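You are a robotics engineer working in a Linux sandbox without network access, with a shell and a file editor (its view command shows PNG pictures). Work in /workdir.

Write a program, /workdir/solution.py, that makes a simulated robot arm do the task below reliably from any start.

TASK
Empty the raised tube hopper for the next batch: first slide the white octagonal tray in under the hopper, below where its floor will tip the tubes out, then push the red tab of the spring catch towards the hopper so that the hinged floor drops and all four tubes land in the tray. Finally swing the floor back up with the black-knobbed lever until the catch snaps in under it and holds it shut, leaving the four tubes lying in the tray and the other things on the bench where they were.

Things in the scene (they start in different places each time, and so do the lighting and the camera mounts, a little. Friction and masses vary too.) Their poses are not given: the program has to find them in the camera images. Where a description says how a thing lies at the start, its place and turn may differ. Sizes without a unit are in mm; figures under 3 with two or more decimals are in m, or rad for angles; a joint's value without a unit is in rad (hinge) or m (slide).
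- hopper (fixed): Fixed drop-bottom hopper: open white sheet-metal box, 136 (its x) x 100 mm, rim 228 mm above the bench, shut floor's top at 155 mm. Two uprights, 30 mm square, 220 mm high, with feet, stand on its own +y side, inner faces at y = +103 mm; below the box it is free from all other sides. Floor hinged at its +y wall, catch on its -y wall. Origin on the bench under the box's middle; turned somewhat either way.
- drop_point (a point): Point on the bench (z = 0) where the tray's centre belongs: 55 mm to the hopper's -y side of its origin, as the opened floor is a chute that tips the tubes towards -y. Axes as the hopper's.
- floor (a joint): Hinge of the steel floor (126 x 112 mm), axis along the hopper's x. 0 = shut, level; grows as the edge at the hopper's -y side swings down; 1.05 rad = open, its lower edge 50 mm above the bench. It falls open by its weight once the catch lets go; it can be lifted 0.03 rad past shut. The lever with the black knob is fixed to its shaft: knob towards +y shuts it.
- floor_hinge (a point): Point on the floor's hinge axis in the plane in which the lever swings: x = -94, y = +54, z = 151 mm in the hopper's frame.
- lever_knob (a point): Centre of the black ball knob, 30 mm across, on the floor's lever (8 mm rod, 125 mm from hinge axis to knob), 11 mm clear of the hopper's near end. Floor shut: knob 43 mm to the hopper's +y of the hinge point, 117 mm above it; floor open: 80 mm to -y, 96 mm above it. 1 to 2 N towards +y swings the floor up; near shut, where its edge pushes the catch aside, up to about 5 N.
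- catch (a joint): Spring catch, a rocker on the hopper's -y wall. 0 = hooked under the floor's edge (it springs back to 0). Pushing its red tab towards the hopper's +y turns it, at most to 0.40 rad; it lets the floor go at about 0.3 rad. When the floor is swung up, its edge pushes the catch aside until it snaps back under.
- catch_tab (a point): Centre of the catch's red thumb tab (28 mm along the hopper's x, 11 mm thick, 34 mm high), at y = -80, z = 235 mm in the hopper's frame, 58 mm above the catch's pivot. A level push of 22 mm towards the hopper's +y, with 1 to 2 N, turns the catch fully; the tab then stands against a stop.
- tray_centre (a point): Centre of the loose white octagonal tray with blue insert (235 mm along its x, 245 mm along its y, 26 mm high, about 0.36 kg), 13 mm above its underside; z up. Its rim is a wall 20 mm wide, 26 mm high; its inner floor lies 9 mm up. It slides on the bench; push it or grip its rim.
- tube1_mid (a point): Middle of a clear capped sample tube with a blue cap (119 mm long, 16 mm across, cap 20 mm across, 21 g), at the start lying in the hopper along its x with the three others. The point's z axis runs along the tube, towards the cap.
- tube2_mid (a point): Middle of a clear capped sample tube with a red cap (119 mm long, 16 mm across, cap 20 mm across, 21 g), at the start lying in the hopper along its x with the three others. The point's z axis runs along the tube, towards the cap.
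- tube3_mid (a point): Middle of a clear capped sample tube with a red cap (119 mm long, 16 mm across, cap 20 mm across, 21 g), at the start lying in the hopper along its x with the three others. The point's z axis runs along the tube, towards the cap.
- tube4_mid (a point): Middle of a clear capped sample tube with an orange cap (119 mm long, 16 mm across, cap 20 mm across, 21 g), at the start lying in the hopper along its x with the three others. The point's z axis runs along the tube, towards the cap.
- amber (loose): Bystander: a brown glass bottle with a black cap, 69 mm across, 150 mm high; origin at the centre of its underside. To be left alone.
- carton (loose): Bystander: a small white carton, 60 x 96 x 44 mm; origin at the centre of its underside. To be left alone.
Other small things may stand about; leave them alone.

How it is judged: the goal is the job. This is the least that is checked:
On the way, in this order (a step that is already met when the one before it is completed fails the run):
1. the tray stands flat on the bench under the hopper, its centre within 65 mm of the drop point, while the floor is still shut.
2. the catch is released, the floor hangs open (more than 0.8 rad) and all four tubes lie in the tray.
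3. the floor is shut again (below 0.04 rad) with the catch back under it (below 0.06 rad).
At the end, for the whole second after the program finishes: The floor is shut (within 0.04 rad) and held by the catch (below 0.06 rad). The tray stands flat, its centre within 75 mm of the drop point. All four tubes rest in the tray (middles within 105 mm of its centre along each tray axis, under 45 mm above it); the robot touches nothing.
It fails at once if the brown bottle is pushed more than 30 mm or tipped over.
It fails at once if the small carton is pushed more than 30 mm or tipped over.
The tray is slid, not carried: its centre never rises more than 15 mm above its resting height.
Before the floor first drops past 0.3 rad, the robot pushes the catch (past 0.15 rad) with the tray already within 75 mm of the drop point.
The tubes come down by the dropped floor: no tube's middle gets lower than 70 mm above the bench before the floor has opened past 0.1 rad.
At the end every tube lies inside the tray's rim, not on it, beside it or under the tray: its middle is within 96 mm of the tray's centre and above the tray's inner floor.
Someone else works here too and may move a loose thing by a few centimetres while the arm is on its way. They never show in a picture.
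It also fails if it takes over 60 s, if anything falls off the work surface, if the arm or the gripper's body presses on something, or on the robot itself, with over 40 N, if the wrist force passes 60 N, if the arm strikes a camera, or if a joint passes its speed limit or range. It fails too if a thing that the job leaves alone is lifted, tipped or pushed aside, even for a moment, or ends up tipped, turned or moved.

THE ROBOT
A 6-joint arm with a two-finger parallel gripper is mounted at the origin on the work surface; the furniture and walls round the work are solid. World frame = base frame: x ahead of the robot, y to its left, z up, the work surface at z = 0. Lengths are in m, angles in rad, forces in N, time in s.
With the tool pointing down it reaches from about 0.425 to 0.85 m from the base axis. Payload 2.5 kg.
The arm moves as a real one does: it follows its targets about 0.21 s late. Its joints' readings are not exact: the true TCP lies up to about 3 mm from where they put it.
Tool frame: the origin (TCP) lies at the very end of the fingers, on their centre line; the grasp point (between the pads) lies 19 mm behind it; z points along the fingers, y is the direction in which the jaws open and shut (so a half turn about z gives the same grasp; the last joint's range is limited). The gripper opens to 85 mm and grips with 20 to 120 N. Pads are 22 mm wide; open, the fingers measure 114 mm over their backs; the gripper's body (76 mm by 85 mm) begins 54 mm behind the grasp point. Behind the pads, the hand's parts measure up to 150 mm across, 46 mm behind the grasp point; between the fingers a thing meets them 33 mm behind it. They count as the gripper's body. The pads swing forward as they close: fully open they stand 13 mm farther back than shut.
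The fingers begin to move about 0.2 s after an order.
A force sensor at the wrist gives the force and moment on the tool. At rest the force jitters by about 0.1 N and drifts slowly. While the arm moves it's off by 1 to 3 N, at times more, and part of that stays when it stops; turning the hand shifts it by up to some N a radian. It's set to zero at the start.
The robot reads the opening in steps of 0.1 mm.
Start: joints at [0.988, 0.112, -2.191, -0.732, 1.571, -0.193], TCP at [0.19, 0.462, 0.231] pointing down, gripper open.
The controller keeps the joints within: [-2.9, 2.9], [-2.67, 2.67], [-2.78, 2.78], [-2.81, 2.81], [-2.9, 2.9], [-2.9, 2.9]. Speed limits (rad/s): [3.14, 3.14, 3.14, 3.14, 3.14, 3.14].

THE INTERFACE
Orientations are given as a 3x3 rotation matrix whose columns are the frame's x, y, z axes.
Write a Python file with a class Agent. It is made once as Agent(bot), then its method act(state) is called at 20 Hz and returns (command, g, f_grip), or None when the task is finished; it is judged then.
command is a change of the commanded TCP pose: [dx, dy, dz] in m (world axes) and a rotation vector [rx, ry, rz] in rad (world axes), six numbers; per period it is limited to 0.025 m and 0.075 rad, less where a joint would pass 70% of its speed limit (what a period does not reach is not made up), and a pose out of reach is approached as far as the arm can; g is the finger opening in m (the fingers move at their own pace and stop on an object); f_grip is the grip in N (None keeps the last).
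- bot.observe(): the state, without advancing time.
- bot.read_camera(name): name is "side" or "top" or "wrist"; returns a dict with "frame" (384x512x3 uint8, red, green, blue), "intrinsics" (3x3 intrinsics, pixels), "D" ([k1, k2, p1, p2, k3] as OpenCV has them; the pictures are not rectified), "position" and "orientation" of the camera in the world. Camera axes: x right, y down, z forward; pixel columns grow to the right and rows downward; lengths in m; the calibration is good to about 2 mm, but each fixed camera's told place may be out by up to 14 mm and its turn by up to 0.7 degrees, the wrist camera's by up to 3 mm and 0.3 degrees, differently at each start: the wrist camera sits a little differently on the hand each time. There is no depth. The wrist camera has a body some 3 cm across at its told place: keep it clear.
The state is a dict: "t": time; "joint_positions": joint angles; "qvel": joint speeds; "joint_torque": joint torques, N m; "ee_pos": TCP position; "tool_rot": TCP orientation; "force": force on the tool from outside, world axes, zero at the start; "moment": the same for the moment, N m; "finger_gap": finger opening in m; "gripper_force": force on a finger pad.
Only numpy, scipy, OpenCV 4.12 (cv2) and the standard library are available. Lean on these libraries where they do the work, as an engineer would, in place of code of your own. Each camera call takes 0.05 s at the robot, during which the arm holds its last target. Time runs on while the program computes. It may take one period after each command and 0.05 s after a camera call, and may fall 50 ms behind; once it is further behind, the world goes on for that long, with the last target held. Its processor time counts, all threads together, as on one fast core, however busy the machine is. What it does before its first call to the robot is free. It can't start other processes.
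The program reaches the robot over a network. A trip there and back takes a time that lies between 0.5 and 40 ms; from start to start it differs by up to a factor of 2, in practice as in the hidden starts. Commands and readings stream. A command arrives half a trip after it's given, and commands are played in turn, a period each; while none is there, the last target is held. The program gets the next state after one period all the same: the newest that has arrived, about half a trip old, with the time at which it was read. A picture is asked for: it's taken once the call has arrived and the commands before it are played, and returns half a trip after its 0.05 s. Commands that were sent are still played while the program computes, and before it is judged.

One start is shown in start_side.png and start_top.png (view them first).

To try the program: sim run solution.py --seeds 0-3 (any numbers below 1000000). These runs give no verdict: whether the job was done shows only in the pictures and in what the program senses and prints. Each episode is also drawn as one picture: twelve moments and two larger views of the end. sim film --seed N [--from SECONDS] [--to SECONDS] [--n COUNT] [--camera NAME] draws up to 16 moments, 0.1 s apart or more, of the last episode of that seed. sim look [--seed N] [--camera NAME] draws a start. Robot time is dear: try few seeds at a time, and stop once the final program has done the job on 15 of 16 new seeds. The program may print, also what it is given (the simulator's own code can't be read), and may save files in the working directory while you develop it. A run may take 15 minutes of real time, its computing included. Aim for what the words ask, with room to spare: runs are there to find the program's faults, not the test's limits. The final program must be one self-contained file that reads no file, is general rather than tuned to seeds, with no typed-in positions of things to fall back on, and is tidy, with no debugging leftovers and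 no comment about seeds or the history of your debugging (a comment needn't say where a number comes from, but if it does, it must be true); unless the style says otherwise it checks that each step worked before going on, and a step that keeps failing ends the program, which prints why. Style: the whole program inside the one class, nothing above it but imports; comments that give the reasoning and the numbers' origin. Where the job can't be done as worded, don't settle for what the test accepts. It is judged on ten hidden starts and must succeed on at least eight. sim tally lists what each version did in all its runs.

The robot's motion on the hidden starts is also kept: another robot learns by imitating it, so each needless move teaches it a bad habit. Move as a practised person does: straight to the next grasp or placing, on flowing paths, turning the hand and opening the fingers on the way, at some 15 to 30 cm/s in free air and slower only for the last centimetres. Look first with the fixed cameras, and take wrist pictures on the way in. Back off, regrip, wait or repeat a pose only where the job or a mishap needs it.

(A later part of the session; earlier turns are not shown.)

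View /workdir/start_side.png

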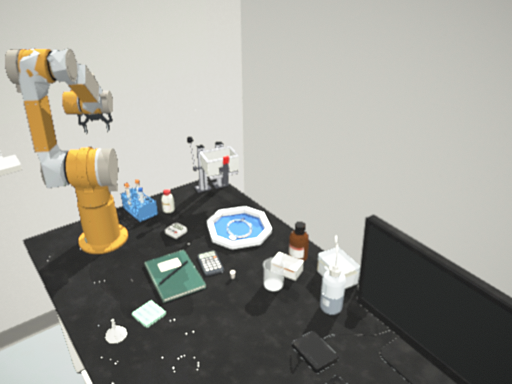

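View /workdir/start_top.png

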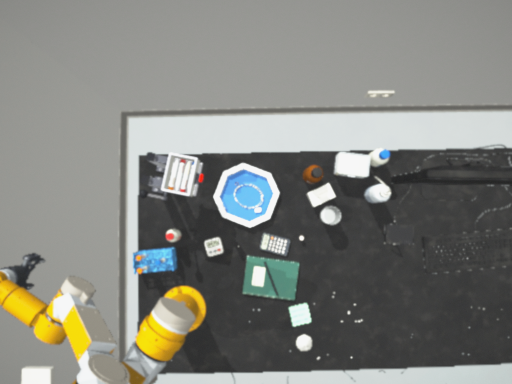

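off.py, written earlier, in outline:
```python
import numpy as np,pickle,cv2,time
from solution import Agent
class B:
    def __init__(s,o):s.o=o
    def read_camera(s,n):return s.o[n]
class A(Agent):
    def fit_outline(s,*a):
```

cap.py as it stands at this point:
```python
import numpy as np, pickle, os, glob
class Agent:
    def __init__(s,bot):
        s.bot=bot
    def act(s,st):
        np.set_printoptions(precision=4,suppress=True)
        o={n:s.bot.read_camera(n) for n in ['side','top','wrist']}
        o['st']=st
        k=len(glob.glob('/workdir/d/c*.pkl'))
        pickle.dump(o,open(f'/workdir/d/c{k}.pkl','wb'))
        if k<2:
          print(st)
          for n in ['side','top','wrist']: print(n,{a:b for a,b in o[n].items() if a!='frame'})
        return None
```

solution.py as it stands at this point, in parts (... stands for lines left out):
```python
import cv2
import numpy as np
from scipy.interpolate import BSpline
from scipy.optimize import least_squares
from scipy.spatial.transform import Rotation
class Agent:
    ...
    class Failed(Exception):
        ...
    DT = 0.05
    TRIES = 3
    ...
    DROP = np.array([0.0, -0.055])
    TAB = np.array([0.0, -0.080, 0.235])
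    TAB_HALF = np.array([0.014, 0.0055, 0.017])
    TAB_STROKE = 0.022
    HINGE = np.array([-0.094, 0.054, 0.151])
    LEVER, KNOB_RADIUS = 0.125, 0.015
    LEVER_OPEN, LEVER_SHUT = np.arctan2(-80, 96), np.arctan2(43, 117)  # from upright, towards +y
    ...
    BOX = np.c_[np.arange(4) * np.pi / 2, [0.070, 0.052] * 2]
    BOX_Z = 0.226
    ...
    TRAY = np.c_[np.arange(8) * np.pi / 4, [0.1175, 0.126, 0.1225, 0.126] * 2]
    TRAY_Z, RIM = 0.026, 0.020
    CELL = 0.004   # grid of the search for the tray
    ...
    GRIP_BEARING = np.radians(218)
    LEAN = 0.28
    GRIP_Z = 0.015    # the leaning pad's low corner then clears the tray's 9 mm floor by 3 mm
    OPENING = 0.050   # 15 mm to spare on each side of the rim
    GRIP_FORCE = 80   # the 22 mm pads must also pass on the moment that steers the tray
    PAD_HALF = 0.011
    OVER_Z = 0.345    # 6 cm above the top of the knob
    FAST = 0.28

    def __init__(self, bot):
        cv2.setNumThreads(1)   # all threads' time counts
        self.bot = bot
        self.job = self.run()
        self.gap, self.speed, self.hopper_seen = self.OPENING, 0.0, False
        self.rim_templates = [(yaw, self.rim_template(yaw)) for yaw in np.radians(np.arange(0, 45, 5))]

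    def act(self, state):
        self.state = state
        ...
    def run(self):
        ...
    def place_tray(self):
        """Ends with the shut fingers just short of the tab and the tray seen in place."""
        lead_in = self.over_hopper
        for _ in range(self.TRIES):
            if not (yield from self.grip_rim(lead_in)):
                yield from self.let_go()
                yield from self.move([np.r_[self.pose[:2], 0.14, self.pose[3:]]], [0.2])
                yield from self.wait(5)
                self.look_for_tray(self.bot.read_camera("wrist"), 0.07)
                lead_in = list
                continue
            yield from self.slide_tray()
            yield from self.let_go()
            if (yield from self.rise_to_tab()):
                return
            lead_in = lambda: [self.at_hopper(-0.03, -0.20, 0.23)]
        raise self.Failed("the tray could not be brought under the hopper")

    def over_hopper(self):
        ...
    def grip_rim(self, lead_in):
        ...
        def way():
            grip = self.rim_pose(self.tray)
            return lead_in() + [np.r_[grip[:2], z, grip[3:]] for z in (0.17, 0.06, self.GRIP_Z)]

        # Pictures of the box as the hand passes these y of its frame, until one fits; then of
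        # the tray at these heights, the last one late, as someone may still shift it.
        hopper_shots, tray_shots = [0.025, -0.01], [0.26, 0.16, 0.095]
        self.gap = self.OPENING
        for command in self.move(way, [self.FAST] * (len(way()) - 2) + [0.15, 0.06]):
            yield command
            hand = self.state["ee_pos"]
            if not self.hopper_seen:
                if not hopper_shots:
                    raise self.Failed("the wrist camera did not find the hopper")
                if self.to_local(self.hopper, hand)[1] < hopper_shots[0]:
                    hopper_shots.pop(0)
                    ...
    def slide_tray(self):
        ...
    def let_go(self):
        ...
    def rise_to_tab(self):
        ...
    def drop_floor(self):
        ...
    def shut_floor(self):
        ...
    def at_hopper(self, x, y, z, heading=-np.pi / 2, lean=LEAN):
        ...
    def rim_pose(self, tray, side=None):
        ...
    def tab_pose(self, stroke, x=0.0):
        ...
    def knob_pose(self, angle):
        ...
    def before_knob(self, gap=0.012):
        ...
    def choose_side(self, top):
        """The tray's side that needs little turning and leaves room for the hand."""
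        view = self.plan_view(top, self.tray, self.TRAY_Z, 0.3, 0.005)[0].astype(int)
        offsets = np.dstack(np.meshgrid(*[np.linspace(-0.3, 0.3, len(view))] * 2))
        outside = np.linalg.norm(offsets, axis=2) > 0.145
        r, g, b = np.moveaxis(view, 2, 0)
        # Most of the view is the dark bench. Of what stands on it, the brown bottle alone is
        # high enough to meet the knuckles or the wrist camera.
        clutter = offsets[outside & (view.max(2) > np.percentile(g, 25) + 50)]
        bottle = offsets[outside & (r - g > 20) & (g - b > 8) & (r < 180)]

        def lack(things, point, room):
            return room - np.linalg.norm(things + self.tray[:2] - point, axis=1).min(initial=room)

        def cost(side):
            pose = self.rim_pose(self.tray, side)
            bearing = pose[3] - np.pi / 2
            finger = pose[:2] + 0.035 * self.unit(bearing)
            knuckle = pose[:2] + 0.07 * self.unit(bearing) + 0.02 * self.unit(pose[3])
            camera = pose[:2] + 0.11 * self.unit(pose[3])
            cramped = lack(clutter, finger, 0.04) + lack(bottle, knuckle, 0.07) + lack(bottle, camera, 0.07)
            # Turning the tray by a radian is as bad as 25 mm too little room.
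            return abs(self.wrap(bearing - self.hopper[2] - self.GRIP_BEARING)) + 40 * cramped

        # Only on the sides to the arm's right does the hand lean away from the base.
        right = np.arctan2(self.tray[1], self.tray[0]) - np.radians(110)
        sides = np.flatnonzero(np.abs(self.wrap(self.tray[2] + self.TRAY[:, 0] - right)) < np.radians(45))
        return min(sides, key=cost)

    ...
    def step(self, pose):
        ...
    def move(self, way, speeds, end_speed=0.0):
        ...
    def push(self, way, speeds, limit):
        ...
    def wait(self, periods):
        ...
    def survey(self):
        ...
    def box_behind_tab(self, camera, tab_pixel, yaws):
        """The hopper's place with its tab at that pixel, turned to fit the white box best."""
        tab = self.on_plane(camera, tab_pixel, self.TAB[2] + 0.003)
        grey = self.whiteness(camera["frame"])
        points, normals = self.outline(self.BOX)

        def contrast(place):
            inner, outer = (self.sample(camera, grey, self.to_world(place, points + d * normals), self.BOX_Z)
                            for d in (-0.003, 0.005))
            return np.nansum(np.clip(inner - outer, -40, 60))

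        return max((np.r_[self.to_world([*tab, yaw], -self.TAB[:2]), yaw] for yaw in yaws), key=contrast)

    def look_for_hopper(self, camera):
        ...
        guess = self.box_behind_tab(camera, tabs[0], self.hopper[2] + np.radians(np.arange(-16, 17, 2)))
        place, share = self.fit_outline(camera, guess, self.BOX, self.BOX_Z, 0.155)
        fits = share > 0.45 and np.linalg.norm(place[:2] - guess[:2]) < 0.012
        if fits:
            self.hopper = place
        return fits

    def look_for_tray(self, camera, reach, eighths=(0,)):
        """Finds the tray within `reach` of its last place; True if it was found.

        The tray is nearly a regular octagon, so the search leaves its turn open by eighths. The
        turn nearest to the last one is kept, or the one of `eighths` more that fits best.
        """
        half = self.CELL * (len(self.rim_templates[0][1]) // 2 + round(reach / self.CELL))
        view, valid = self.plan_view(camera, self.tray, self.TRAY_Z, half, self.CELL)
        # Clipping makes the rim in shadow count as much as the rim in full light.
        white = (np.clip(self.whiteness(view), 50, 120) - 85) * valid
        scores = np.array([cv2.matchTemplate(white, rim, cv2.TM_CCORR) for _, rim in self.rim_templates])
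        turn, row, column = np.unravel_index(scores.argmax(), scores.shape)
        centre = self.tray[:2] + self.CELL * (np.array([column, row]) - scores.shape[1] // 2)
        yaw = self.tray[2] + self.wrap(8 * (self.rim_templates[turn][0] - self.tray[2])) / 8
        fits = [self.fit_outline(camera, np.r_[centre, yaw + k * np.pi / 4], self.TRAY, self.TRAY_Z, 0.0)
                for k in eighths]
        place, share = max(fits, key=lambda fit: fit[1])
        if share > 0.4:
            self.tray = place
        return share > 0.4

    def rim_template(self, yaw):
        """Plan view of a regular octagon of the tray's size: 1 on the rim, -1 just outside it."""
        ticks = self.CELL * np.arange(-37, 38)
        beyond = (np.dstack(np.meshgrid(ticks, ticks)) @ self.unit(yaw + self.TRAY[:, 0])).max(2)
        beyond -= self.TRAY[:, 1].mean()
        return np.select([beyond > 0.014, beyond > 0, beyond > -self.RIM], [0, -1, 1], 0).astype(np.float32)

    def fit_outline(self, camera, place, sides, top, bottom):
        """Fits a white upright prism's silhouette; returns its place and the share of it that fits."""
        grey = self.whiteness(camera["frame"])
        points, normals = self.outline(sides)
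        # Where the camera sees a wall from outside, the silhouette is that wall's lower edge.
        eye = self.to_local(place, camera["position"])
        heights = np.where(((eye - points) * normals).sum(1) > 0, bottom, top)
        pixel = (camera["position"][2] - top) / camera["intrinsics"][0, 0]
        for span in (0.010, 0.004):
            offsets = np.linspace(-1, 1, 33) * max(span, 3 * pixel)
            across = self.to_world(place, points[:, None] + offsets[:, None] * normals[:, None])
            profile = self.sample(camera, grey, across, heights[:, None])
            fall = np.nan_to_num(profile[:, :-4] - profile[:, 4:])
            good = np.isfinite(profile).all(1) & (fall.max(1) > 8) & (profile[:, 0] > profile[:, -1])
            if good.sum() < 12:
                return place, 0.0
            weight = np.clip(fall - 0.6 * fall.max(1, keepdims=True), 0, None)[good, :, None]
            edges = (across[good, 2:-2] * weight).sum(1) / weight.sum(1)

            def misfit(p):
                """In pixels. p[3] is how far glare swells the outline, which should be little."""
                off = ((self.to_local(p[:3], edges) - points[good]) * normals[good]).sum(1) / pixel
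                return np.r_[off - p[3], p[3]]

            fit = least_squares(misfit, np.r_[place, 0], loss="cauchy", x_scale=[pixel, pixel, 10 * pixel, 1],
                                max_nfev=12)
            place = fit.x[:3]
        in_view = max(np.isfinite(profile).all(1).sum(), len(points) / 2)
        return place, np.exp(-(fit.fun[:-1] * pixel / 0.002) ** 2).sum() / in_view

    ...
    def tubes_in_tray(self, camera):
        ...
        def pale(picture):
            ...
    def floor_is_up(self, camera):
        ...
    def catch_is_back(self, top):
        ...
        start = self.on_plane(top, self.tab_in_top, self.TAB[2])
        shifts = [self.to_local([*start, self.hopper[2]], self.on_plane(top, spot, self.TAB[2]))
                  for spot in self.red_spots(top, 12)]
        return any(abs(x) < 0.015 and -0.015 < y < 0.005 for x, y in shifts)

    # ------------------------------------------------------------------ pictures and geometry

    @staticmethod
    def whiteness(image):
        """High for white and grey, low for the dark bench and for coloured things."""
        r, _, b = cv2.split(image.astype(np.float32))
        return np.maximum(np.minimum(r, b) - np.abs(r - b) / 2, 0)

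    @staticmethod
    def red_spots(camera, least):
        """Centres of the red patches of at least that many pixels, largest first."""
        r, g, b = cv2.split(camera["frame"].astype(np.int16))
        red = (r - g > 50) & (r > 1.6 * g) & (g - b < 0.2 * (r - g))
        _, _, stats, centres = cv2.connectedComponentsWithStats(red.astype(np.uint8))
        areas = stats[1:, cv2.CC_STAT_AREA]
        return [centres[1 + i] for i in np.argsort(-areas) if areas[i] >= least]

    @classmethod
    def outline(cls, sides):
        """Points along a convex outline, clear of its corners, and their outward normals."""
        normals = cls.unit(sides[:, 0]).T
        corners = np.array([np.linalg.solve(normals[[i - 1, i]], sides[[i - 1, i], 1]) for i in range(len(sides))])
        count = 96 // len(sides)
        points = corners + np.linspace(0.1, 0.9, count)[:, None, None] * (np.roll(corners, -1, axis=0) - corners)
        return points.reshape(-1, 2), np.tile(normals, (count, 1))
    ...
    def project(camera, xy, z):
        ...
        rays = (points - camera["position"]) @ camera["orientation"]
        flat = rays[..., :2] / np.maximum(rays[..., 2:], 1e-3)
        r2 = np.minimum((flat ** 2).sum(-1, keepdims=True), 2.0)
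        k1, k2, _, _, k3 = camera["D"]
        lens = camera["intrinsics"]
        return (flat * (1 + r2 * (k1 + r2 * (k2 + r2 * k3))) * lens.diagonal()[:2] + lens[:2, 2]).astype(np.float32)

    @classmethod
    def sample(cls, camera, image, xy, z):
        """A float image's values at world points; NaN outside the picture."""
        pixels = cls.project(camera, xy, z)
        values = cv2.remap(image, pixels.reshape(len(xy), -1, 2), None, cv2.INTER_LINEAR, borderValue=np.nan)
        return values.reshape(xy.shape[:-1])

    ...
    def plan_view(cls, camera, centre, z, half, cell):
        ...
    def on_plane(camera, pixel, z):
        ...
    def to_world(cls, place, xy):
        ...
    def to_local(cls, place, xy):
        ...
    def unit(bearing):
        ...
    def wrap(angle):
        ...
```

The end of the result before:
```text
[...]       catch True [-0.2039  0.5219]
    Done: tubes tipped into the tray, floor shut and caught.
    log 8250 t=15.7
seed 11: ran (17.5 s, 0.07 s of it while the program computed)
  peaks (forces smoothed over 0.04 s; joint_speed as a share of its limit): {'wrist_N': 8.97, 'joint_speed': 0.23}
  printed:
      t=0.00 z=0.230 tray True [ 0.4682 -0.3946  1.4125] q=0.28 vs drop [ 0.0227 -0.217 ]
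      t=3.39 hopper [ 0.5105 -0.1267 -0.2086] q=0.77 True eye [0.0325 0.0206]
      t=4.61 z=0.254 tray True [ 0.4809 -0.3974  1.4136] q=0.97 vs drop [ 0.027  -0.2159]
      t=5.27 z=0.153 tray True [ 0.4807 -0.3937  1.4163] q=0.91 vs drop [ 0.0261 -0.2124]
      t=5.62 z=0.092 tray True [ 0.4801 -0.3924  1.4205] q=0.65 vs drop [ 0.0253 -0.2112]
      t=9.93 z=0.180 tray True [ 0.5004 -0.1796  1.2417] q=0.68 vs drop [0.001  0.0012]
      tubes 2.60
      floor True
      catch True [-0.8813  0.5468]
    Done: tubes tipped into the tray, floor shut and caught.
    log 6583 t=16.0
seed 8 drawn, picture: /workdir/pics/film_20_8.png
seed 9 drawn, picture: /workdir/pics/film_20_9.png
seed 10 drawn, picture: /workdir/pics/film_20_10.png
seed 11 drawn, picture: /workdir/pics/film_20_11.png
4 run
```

```bash
cd /workdir; cat > mont.py <<'E'
import sys,pickle,numpy as np,cv2
rows=[]
for tag in sys.argv[1:]:
    L,P,h=pickle.load(open(f'd/r{tag}.pkl','rb'))
    W=[c for c in P if c['n']=='wrist'];S=[c for c in P if c['n']=='side'];T=[c for c in P if c['n']=='top']
    r=[W[3]['frame'],W[-2]['frame'],W[-1]['frame'],cv2.resize(S[-1]['frame'][120:240,150:310],(512,384),interpolation=cv2.INTER_CUBIC)]
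    rows.append(np.hstack(r)[...,::-1])
cv2.imwrite('a.png',np.vstack(rows))
E
python3 mont.py 6797 7195 8250 6583
```

View /workdir/a.png

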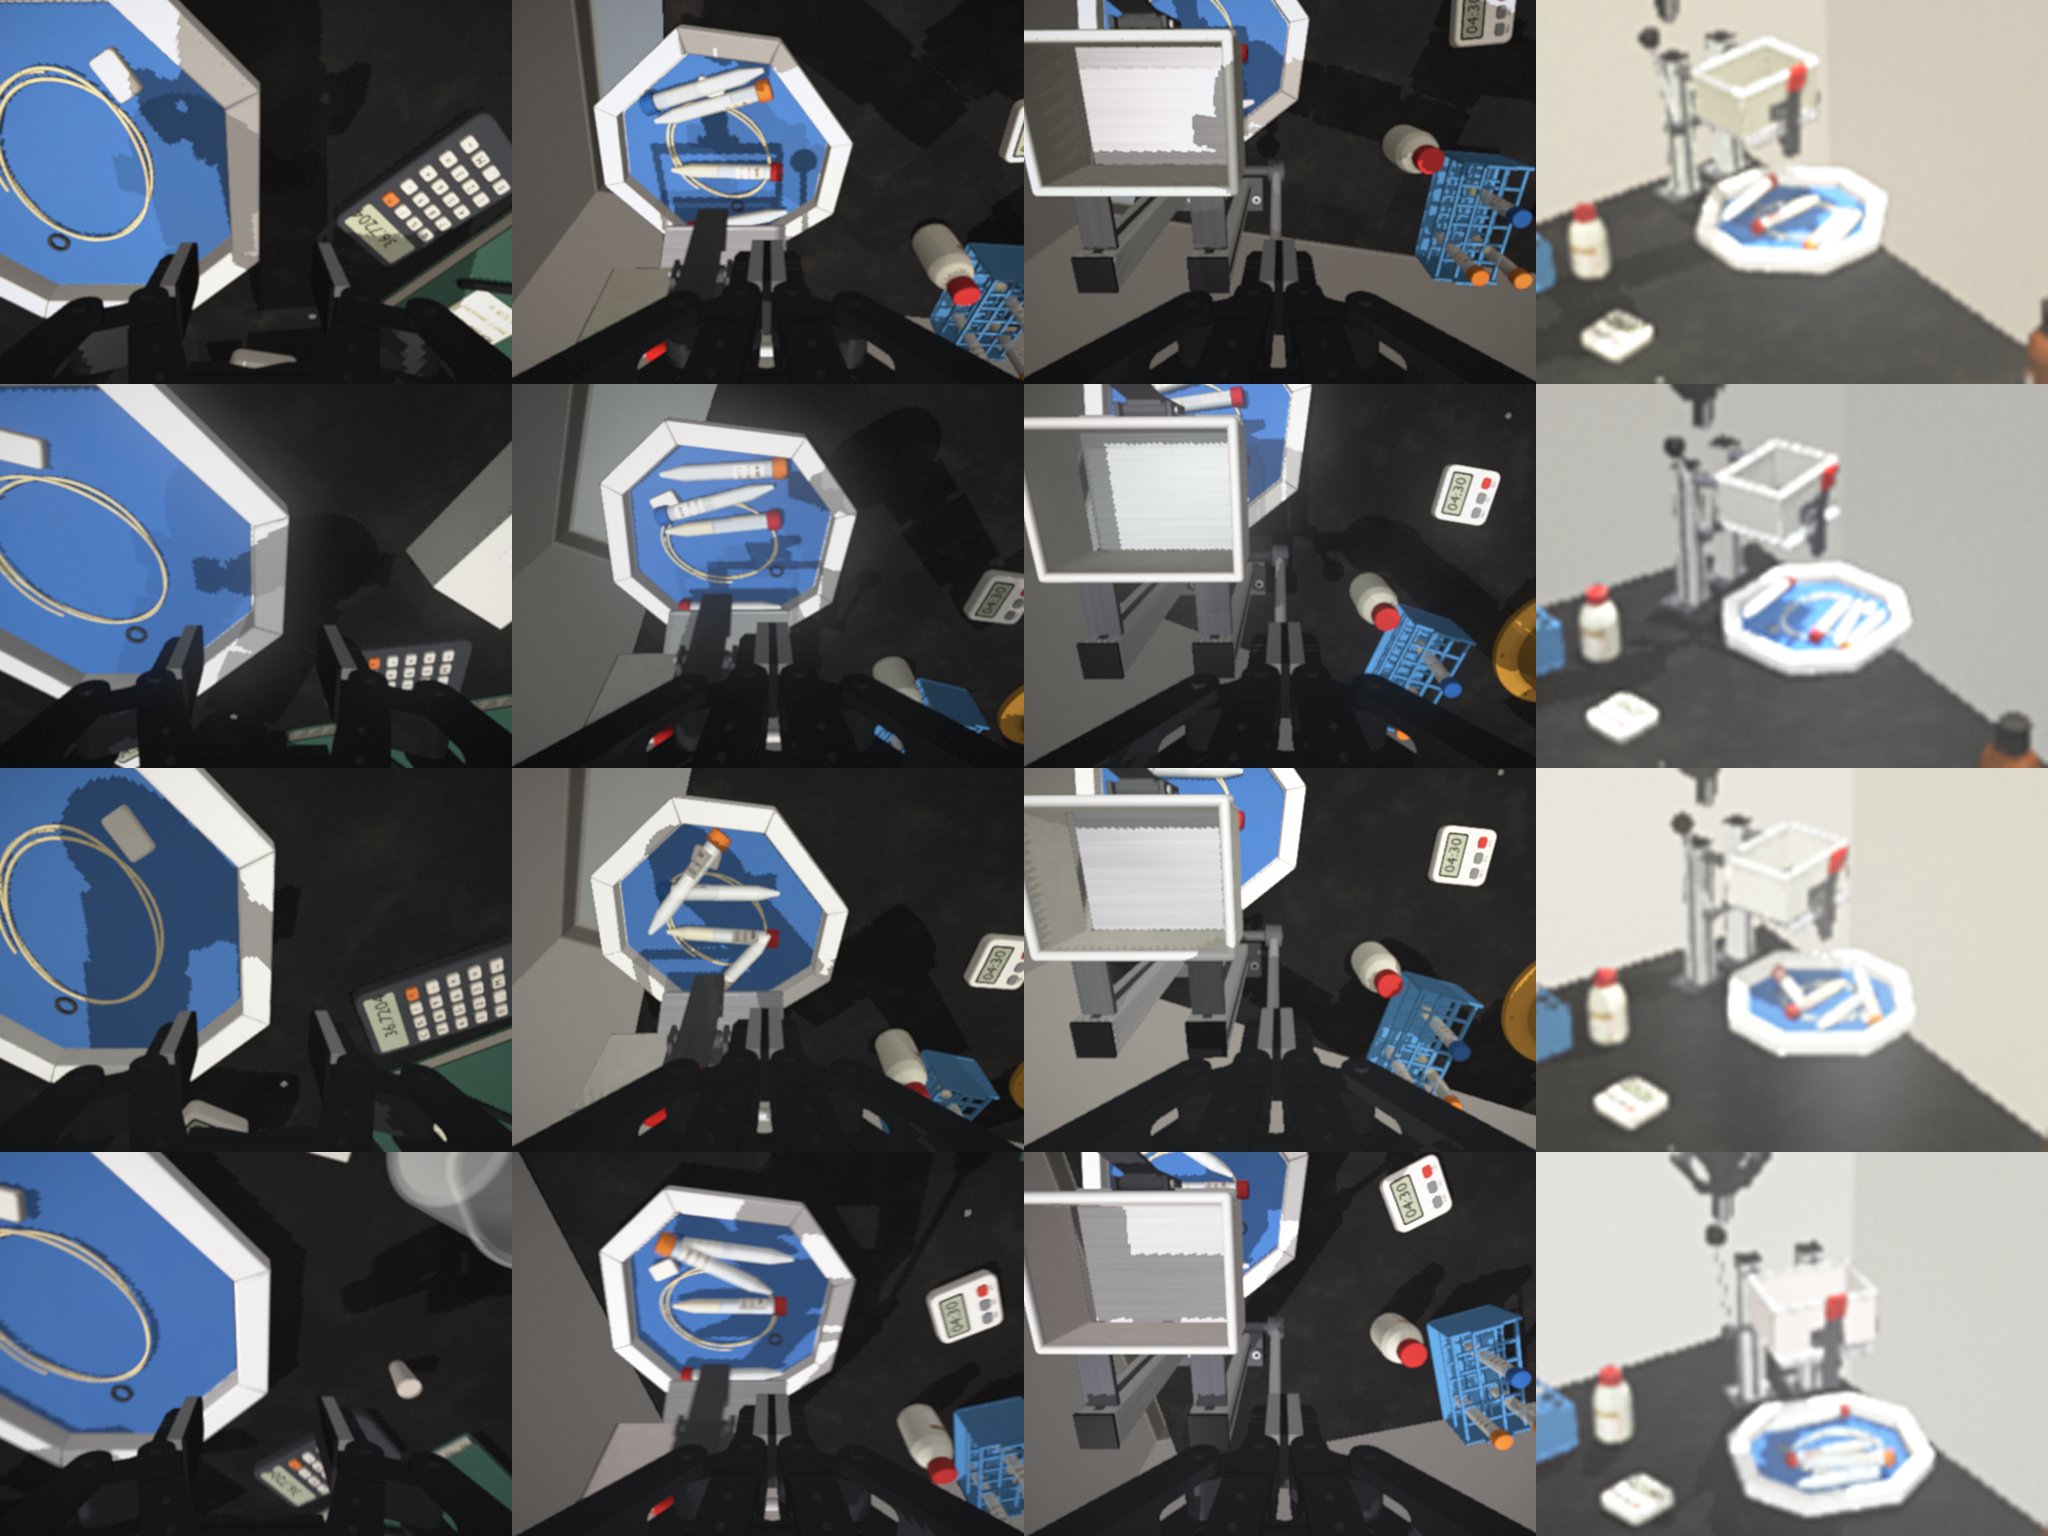

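```bash
cd /workdir; cat > dbg.py <<'E'
from off import *
O=[]
for tag in ['6797','7195']:
    L,P,h=pickle.load(open(f'd/r{tag}.pkl','rb'));W=[c for c in P if c['n']=='wrist']
    a=A(None);a.hopper=h;a.tray=W[2]['tray'];print(a.tray,a.look_for_tray(W[3],.06),a.tray)
    a.tray=W[6]['tray'];print(a.tray,a.fit_outline(W[3],a.tray,a.TRAY,.026,0))
    O.append(draw(a,W[3],2))
cv2.imwrite('a.png',np.hstack(O)[...,::-1])
E
python3 dbg.py; sim film --seed 9 --from 12.3 --to 13.8 --n 16 --camera wrist
```

View /workdir/a.png

```text
   fit [ 0.4649 -0.2844  0.7854] (array([ 0.4705, -0.2838,  0.7674]), np.float64(0.24416755729953307))
[ 0.4689 -0.2844  0.5122] False [ 0.4689 -0.2844  0.5122]
   fit [ 0.4686 -0.2819  0.5092] (array([ 0.4683, -0.2814,  0.5066]), np.float64(0.6953105143026111))
[ 0.4686 -0.2819  0.5092] (array([ 0.4683, -0.2814,  0.5066]), np.float64(0.6953105143026111))
   fit [ 0.4395 -0.2273  2.0071] (array([ 0.4329, -0.2264,  1.9575]), np.float64(0.2819089829007033))
[ 0.4395 -0.2233  1.9531] False [ 0.4395 -0.2233  1.9531]
   fit [ 0.4402 -0.2228  1.955 ] (array([ 0.4401, -0.223 ,  1.9547]), np.float64(0.6850223636585726))
[ 0.4402 -0.2228  1.955 ] (array([ 0.4401, -0.223 ,  1.9547]), np.float64(0.6850223636585726))
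picture: /workdir/pics/part_0_9.png
```

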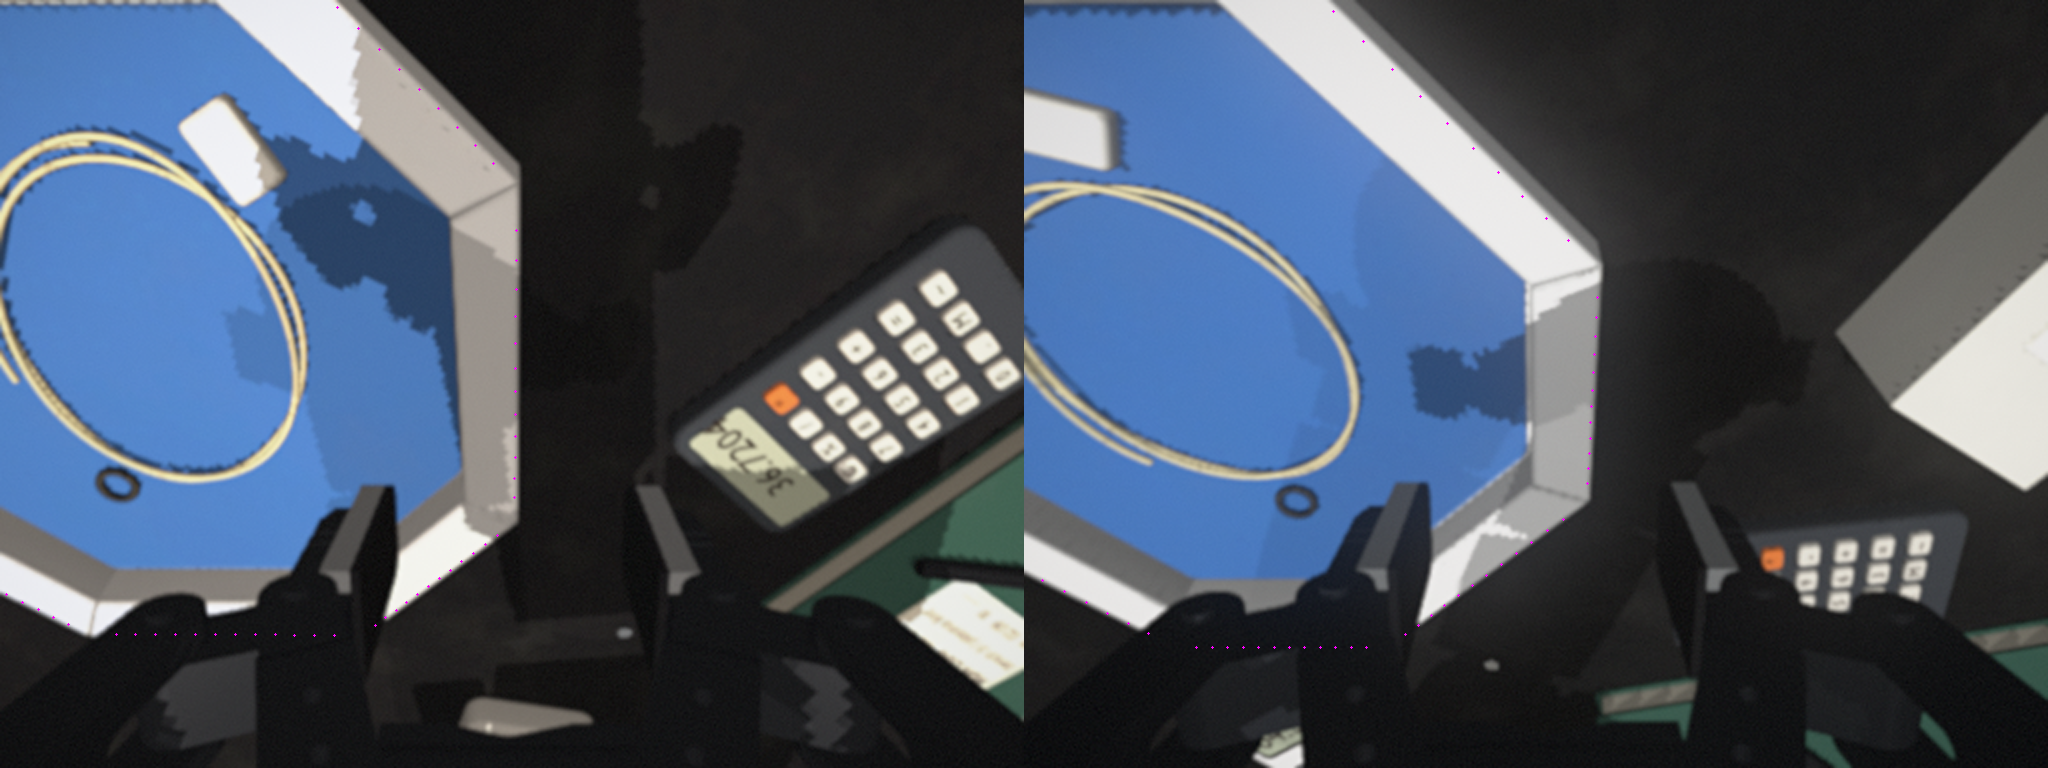

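```bash
cd /workdir; cat > ed.py <<'E'
s=open('solution.py').read()
def rep(a,b,new):
    global s
    i=s.index(a);j=s.index(b,i);s=s[:i]+new+s[j:]
def sub(a,b,n=1):
    global s
    assert s.count(a)==n,(a,s.count(a))
    s=s.replace(a,b)
def save(): open('solution.py','w').write(s)
E
python3 - <<'E'
exec(open('ed.py').read())
s=s.replace('self.bot.read_camera(','self.photo(')
rep("    def look_for_tray","    def rim_template",'''    def look_for_tray(self, camera, reach, eighths=(0,)):
        """Finds the tray within `reach` of its last place; True if it was found.

        The tray is nearly a regular octagon, so the search leaves its turn open by eighths. The
        turn nearest to the last one is kept, or the one of `eighths` more that fits best.
        """
        cells = len(self.rim_templates[0][1]) // 2 + round(reach / self.CELL)
        white = self.sample(camera, camera["white"], self.grid(cells, self.CELL) + self.tray[:2], self.TRAY_Z)
        # Clipping makes the rim in shadow count as much as the rim in full light.
        white = np.nan_to_num(np.clip(white, 50, 110) - 80)
        scores = np.array([cv2.matchTemplate(white, rim, cv2.TM_CCORR) for _, rim in self.rim_templates])
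        turn, row, column = np.unravel_index(scores.argmax(), scores.shape)
        centre = self.tray[:2] + self.CELL * (np.array([column, row]) - scores.shape[1] // 2)
        yaw = self.tray[2] + self.wrap(8 * (self.rim_templates[turn][0] - self.tray[2])) / 8
        guesses = [np.r_[centre, yaw + k * np.pi / 4] for k in eighths] + [self.tray]
        fits = []
        for guess in guesses:
            fits.append(self.fit_outline(camera, guess, self.TRAY, self.TRAY_Z, 0.0))
            if fits[-1][1] > 0.75:
                break
        place, share = max(fits, key=lambda fit: fit[1])
        if share > 0.45:
            self.tray = place
        return share > 0.45

''')
rep("    def rim_template","    def fit_outline",'''    def rim_template(self, yaw):
        """Plan view of a regular octagon of the tray's size: 1 on the rim, -1 on either side."""
        beyond = (self.grid(37, self.CELL) @ self.unit(yaw + self.TRAY[:, 0])).max(2) - self.TRAY[:, 1].mean()
        off_middle = np.abs(beyond + self.RIM / 2)
        return np.select([off_middle < self.RIM / 2, off_middle < self.RIM], [1, -1], 0).astype(np.float32)

''')
sub('''        grey = self.whiteness(camera["frame"])
        points, normals = self.outline(sides)''','''        points, normals = self.outline(sides)''')
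sub('''        grey = self.whiteness(camera["frame"])
''','')
sub("self.sample(camera, grey, self.to_world","self.sample(camera, camera[\"white\"], self.to_world")
sub("            profile = self.sample(camera, grey, across, heights[:, None])\n","            # By ratio, the step to the dark bench is greater than that of any shadow's edge.\n            profile = np.log(self.sample(camera, camera[\"white\"], across, heights[:, None]) + 30)\n")
sub("fall.max(1) > 8","fall.max(1) > 0.05")
sub("len(points) / 2)","len(points) / 3)")
rep("    @staticmethod\n    def whiteness","    @staticmethod\n    def red_spots",'''    def photo(self, name):
        """A picture with a layer "white": high on white and grey, low on the bench and on colours."""
        camera = dict(self.bot.read_camera(name))
        r, _, b = cv2.split(camera["frame"].astype(np.float32))
        camera["white"] = np.maximum(np.minimum(r, b) - np.abs(r - b) / 2, 0)
        if name == "wrist":
            cv2.fillPoly(camera["white"], [self.HAND_PIXELS], np.nan)
        return camera

''')
sub("    FAST = 0.28\n","""    FAST = 0.28
    # The part of the wrist picture that the hand may fill, shut or opened for the rim.
    HAND_PIXELS = np.array([[0, 384], [0, 355], [70, 285], [125, 278], [168, 232],
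                            [346, 232], [389, 278], [444, 285], [512, 355], [512, 384]], np.int32)
""")
rep("    @classmethod\n    def plan_view","    @staticmethod\n    def on_plane",'''    @staticmethod
    def grid(cells, cell):
        """A square of points about the origin: x along the columns, y along the rows."""
        ticks = cell * np.arange(-cells, cells + 1)
        return np.dstack(np.meshgrid(ticks, ticks))

''')
rep("        view = self.plan_view(top","        outside = np",'''        offsets = self.grid(60, 0.005)
        pixels = self.project(top, offsets + self.tray[:2], self.TRAY_Z)
        view = cv2.remap(top["frame"], pixels, None, cv2.INTER_LINEAR).astype(int)
''')
save()
t=open('tail.txt').read()
t=t.replace("r=super().fit_outline(*a);s.q=r[1]","r=super().fit_outline(*a);s.q=max(s.q,r[1])").replace("        r=super().look_for_tray","        s.q=0;r=super().look_for_tray")
open('tail.txt','w').write(t)
E
cat > dbg.py <<'E'
import numpy as np,pickle,cv2,time,glob
from solution import Agent
np.set_printoptions(precision=4,suppress=True,linewidth=150)
class B:
    def read_camera(s,n):return s.c
class A(Agent):
    def fit_outline(s,*a):
        r=super().fit_outline(*a);s.qs.append(round(float(r[1]),2));return r
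    def ph(s,c): s.bot.c=c;return s.photo(c['n'])
a=A(B());rg=np.random.default_rng(0)
for f in sorted(glob.glob('d/r*.pkl')):
    L,P,h=pickle.load(open(f,'rb'));print(f)
    a.hopper=h+[.02,-.02,.1];a.qs=[];print(' hop',a.look_for_hopper(a.ph(P[2])),(a.hopper-h)*1e3,a.qs)
    for c in P[1:]:
      if 'tray' in c and c['n']=='wrist':
        ph=a.ph(c);a.tray=c['tray'];a.qs=[];t=time.process_time();r=a.look_for_tray(ph,.06);t=time.process_time()-t;ref=a.tray;q=a.qs;bad=miss=0
        for i in range(12):
            a.tray=ref+rg.uniform(-1,1,3)*[.04,.04,.25];ok=a.look_for_tray(ph,.06)
            miss+=not ok;bad+=ok and np.abs((a.tray-ref)*[1,1,.1]).max()>.003
        print('  z%.2f'%c['position'][2],r,q,((ref-c['tray'])*1e3).round(1),'%.3f'%t,'miss',miss,'bad',bad)
class B2:
    def read_camera(s,n):return s.o[n]
a.bot=B2()
for k in range(14):
    a.bot.o=pickle.load(open(f'd/c{k}.pkl','rb'));a.qs=[];a.survey();print(k,a.tray,a.qs,a.hopper)
E
python3 dbg.py
```

View /workdir/pics/part_0_9.png

```text
d/r6583.pkl
 hop True [ 0.7256 -2.3267  0.1108] [0.75]
  z0.38 True [0.97, 0.97, 0.97, 0.97, 0.51, 0.19, 0.97, 0.97, 0.49, 0.98, 0.97, 0.97, 0.97, 0.97, 0.97] [-0.2 -0.   0.2] 0.089 miss 0 bad 1
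  z0.27 True [0.99, 0.99, 0.99, 0.99, 0.99, 0.99, 0.99, 0.99, 0.99, 0.99, 0.99, 0.99, 0.99] [ 0.5 -0.2  3.2] 0.058 miss 0 bad 0
  z0.21 True [0.72, 0.72, 0.72, 0.0, 0.72, 0.75, 0.72, 0.0, 0.72, 0.75, 0.72, 0.58, 0.72, 0.0, 0.72, 0.0, 0.72, 0.0, 0.72, 0.36, 0.72, 0.0, 0.72, 0.0, 0.72, 0.66] [-0.6  0.7 -0. ] 0.063 miss 0 bad 0
  z0.30 True [0.83, 0.83, 0.82, 0.82, 0.83, 0.83, 0.82, 0.83, 0.83, 0.82, 0.83, 0.83, 0.81] [0.7 0.7 5.2] 0.080 miss 0 bad 0
d/r6797.pkl
 hop True [-0.4954 -0.1252 -1.8896] [0.97]
  z0.39 True [0.99, 0.99, 0.99, 0.99, 0.99, 0.99, 0.99, 0.99, 0.99, 0.99, 0.99, 0.99, 0.99] [-0.2  0.1 -0.4] 0.076 miss 0 bad 0
  z0.27 True [0.99, 0.99, 0.99, 0.99, 0.99, 0.99, 0.99, 0.99, 0.99, 0.99, 0.99, 0.99, 0.99] [-0.8  2.1 -1. ] 0.055 miss 0 bad 0
  z0.21 True [0.81, 0.41, 0.0, 0.78, 0.78, 0.78, 0.78, 0.78, 0.78, 0.75, 0.0, 0.41, 0.37, 0.41, 0.0, 0.78, 0.75, 0.0] [-1.9  4.  -0.4] 0.052 miss 3 bad 0
  z0.26 True [0.99, 0.99, 0.99, 0.99, 0.99, 0.99, 0.99, 0.99, 0.99, 0.99, 0.99, 0.99, 0.99] [-0.2  0.4  2.4] 0.053 miss 0 bad 0
  z0.26 True [0.99, 0.99, 0.99, 0.99, 0.99, 0.99, 0.99, 0.99, 0.99, 0.99, 0.99, 0.99, 0.99] [-0.2  0.5  4.3] 0.052 miss 0 bad 0
  z0.21 True [0.66, 0.72, 0.72, 0.72, 0.69, 0.69, 0.41, 0.0, 0.72, 0.0, 0.41, 0.0, 0.72, 0.0, 0.69, 0.0, 0.38, 0.0, 0.72, 0.0, 0.37, 0.46, 0.4, 0.0, 0.41, 0.0] [-0.5  0.8  4.1] 0.066 miss 5 bad 1
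  z0.30 True [0.87, 0.87, 0.87, 0.87, 0.87, 0.87, 0.87, 0.87, 0.87, 0.87, 0.87, 0.87, 0.87] [ 0.6 -0.8 10.9] 0.055 miss 0 bad 0
d/r7195.pkl
 hop True [-0.2365 -0.0782 -2.6202] [0.95]
  z0.39 True [0.99, 0.99, 0.99, 0.99, 0.99, 0.99, 0.99, 0.99, 0.99, 0.99, 0.99, 0.99, 0.99] [-0.2  0.   0.6] 0.060 miss 0 bad 0
  z0.27 True [0.91, 0.91, 0.91, 0.91, 0.91, 0.91, 0.91, 0.91, 0.91, 0.91, 0.91, 0.91, 0.91] [-1.4 -0.4  4.3] 0.054 miss 0 bad 0
  z0.21 True [0.72, 0.68, 0.71, 0.0, 0.72, 0.0, 0.72, 0.0, 0.72, 0.37, 0.72, 0.75, 0.72, 0.62, 0.72, 0.69, 0.72, 0.33, 0.72, 0.75, 0.71, 0.74, 0.72, 0.0, 0.72, 0.0] [-4.4  0.7  4. ] 0.071 miss 0 bad 1
  z0.26 True [0.87, 0.87, 0.87, 0.85, 0.87, 0.87, 0.87, 0.85, 0.87, 0.87, 0.87, 0.87, 0.87] [-4.2  0.3  1.9] 0.055 miss 0 bad 0
  z0.26 True [0.84, 0.85, 0.85, 0.85, 0.84, 0.85, 0.85, 0.84, 0.85, 0.85, 0.85, 0.84, 0.85] [-4.2  0.4  2.1] 0.078 miss 0 bad 0
  z0.21 True [0.75, 0.75, 0.75, 0.37, 0.75, 0.0, 0.75, 0.0, 0.75, 0.0, 0.75, 0.53, 0.75, 0.0, 0.75, 0.35, 0.75, 0.0, 0.72, 0.35, 0.75, 0.0, 0.75, 0.0, 0.75, 0.55] [-4.6  0.4  2.1] 0.104 miss 0 bad 0
  z0.30 True [0.86, 0.86, 0.85, 0.84, 0.85, 0.85, 0.85, 0.86, 0.85, 0.86, 0.86, 0.84, 0.86] [-1.2  0.9  7.4] 0.081 miss 0 bad 0
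d/r8250.pkl
 hop True [-0.116  -0.16   -2.6457] [0.92]
  z0.39 True [1.0, 1.0, 1.0, 1.0, 1.0, 1.0, 1.0, 1.0, 1.0, 1.0, 1.0, 1.0, 1.0] [-0.2 -0.   0.1] 0.071 miss 0 bad 0
  z0.27 True [0.99, 0.99, 0.99, 0.99, 0.99, 0.99, 0.99, 0.99, 0.99, 0.99, 0.99, 0.99, 0.99] [-0.1  0.1  1. ] 0.060 miss 0 bad 0
  z0.21 True [0.69, 0.69, 0.69, 0.42, 0.42, 0.0, 0.69, 0.0, 0.41, 0.0, 0.69, 0.0, 0.44, 0.0, 0.65, 0.0, 0.69, 0.0, 0.43, 0.0, 0.69, 0.0, 0.58, 0.0, 0.69, 0.0] [-0.6  0.3 11.8] 0.123 miss 4 bad 0
  z0.30 True [0.86, 0.86, 0.86, 0.86, 0.86, 0.86, 0.86, 0.86, 0.86, 0.86, 0.86, 0.86, 0.86] [-1.6  0.5 -3.5] 0.074 miss 0 bad 0
d/r9863.pkl
 hop True [ 0.6589 -0.1986 -2.1233] [0.86]
  z0.39 True [0.99, 0.99, 0.99, 0.99, 0.99, 0.99, 0.99, 0.99, 0.99, 0.99, 0.99, 0.99, 0.99] [-0.1  0.1 -0.1] 0.061 miss 0 bad 0
  z0.27 True [0.99, 0.99, 0.98, 0.99, 0.99, 0.99, 0.99, 0.99, 0.99, 0.99, 0.99, 0.99, 0.99] [-0.1  0.2 -1.8] 0.081 miss 0 bad 0
  z0.20 True [0.47, 0.61, 0.62, 0.0, 0.66, 0.0, 0.66, 0.0, 0.53, 0.35, 0.62, 0.0, 0.66, 0.59, 0.66, 0.0, 0.56, 0.62, 0.65, 0.0, 0.56, 0.0, 0.56, 0.0, 0.66, 0.74] [ 1.1  1.7 -0.4] 0.103 miss 0 bad 0
  z0.31 True [0.96, 0.96, 0.96, 0.96, 0.96, 0.96, 0.96, 0.96, 0.96, 0.96, 0.96, 0.96, 0.96] [-0.1 -0.4  2.8] 0.061 miss 0 bad 0
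0 [ 0.4478 -0.2014  1.9669] [0.47, 0.28, 0.95] [0.5335 0.0314 0.0698]
1 [ 0.4671 -0.278   2.0557] [0.27, 0.48, 0.3, 0.92] [ 0.5481 -0.0598 -0.0349]
2 [ 0.4569 -0.2448  2.3167] [0.3, 0.46, 0.27, 0.93] [ 0.5893 -0.0289  0.384 ]
3 [ 0.5171 -0.2592 -0.1509] [0.91] [ 0.5785 -0.0283  0.2269]
4 [ 0.4369 -0.2321  1.7529] [0.48, 0.28, 0.94] [0.5676 0.0048 0.2793]
5 [ 0.425  -0.2206  2.0913] [0.3, 0.45, 0.28, 0.94] [ 0.5611 -0.0236  0.1745]
6 [ 0.4418 -0.2386 -0.1996] [0.95] [0.5356 0.0129 0.0175]
7 [ 0.5139 -0.2849  0.3502] [0.89] [ 0.5155 -0.0507 -0.2443]
8 [ 0.478  -0.2039  1.9372] [0.46, 0.28, 0.94] [ 0.5705 -0.0116  0.384 ]
9 [ 0.4605 -0.3029  0.4988] [0.25, 0.94] [0.5617 0.0035 0.1745]
10 [ 0.4558 -0.2237  0.8581] [0.26, 0.92] [ 0.55   -0.0117  0.384 ]
11 [ 0.4681 -0.3945  1.4117] [0.47, 0.27, 0.92] [ 0.4979 -0.1233 -0.192 ]
12 [ 0.4733 -0.2193  0.5688] [0.27, 0.94] [ 0.5268  0.027  -0.0873]
13 [ 0.4894 -0.2668 -0.0718] [0.92] [ 0.4956  0.0178 -0.3491]
```

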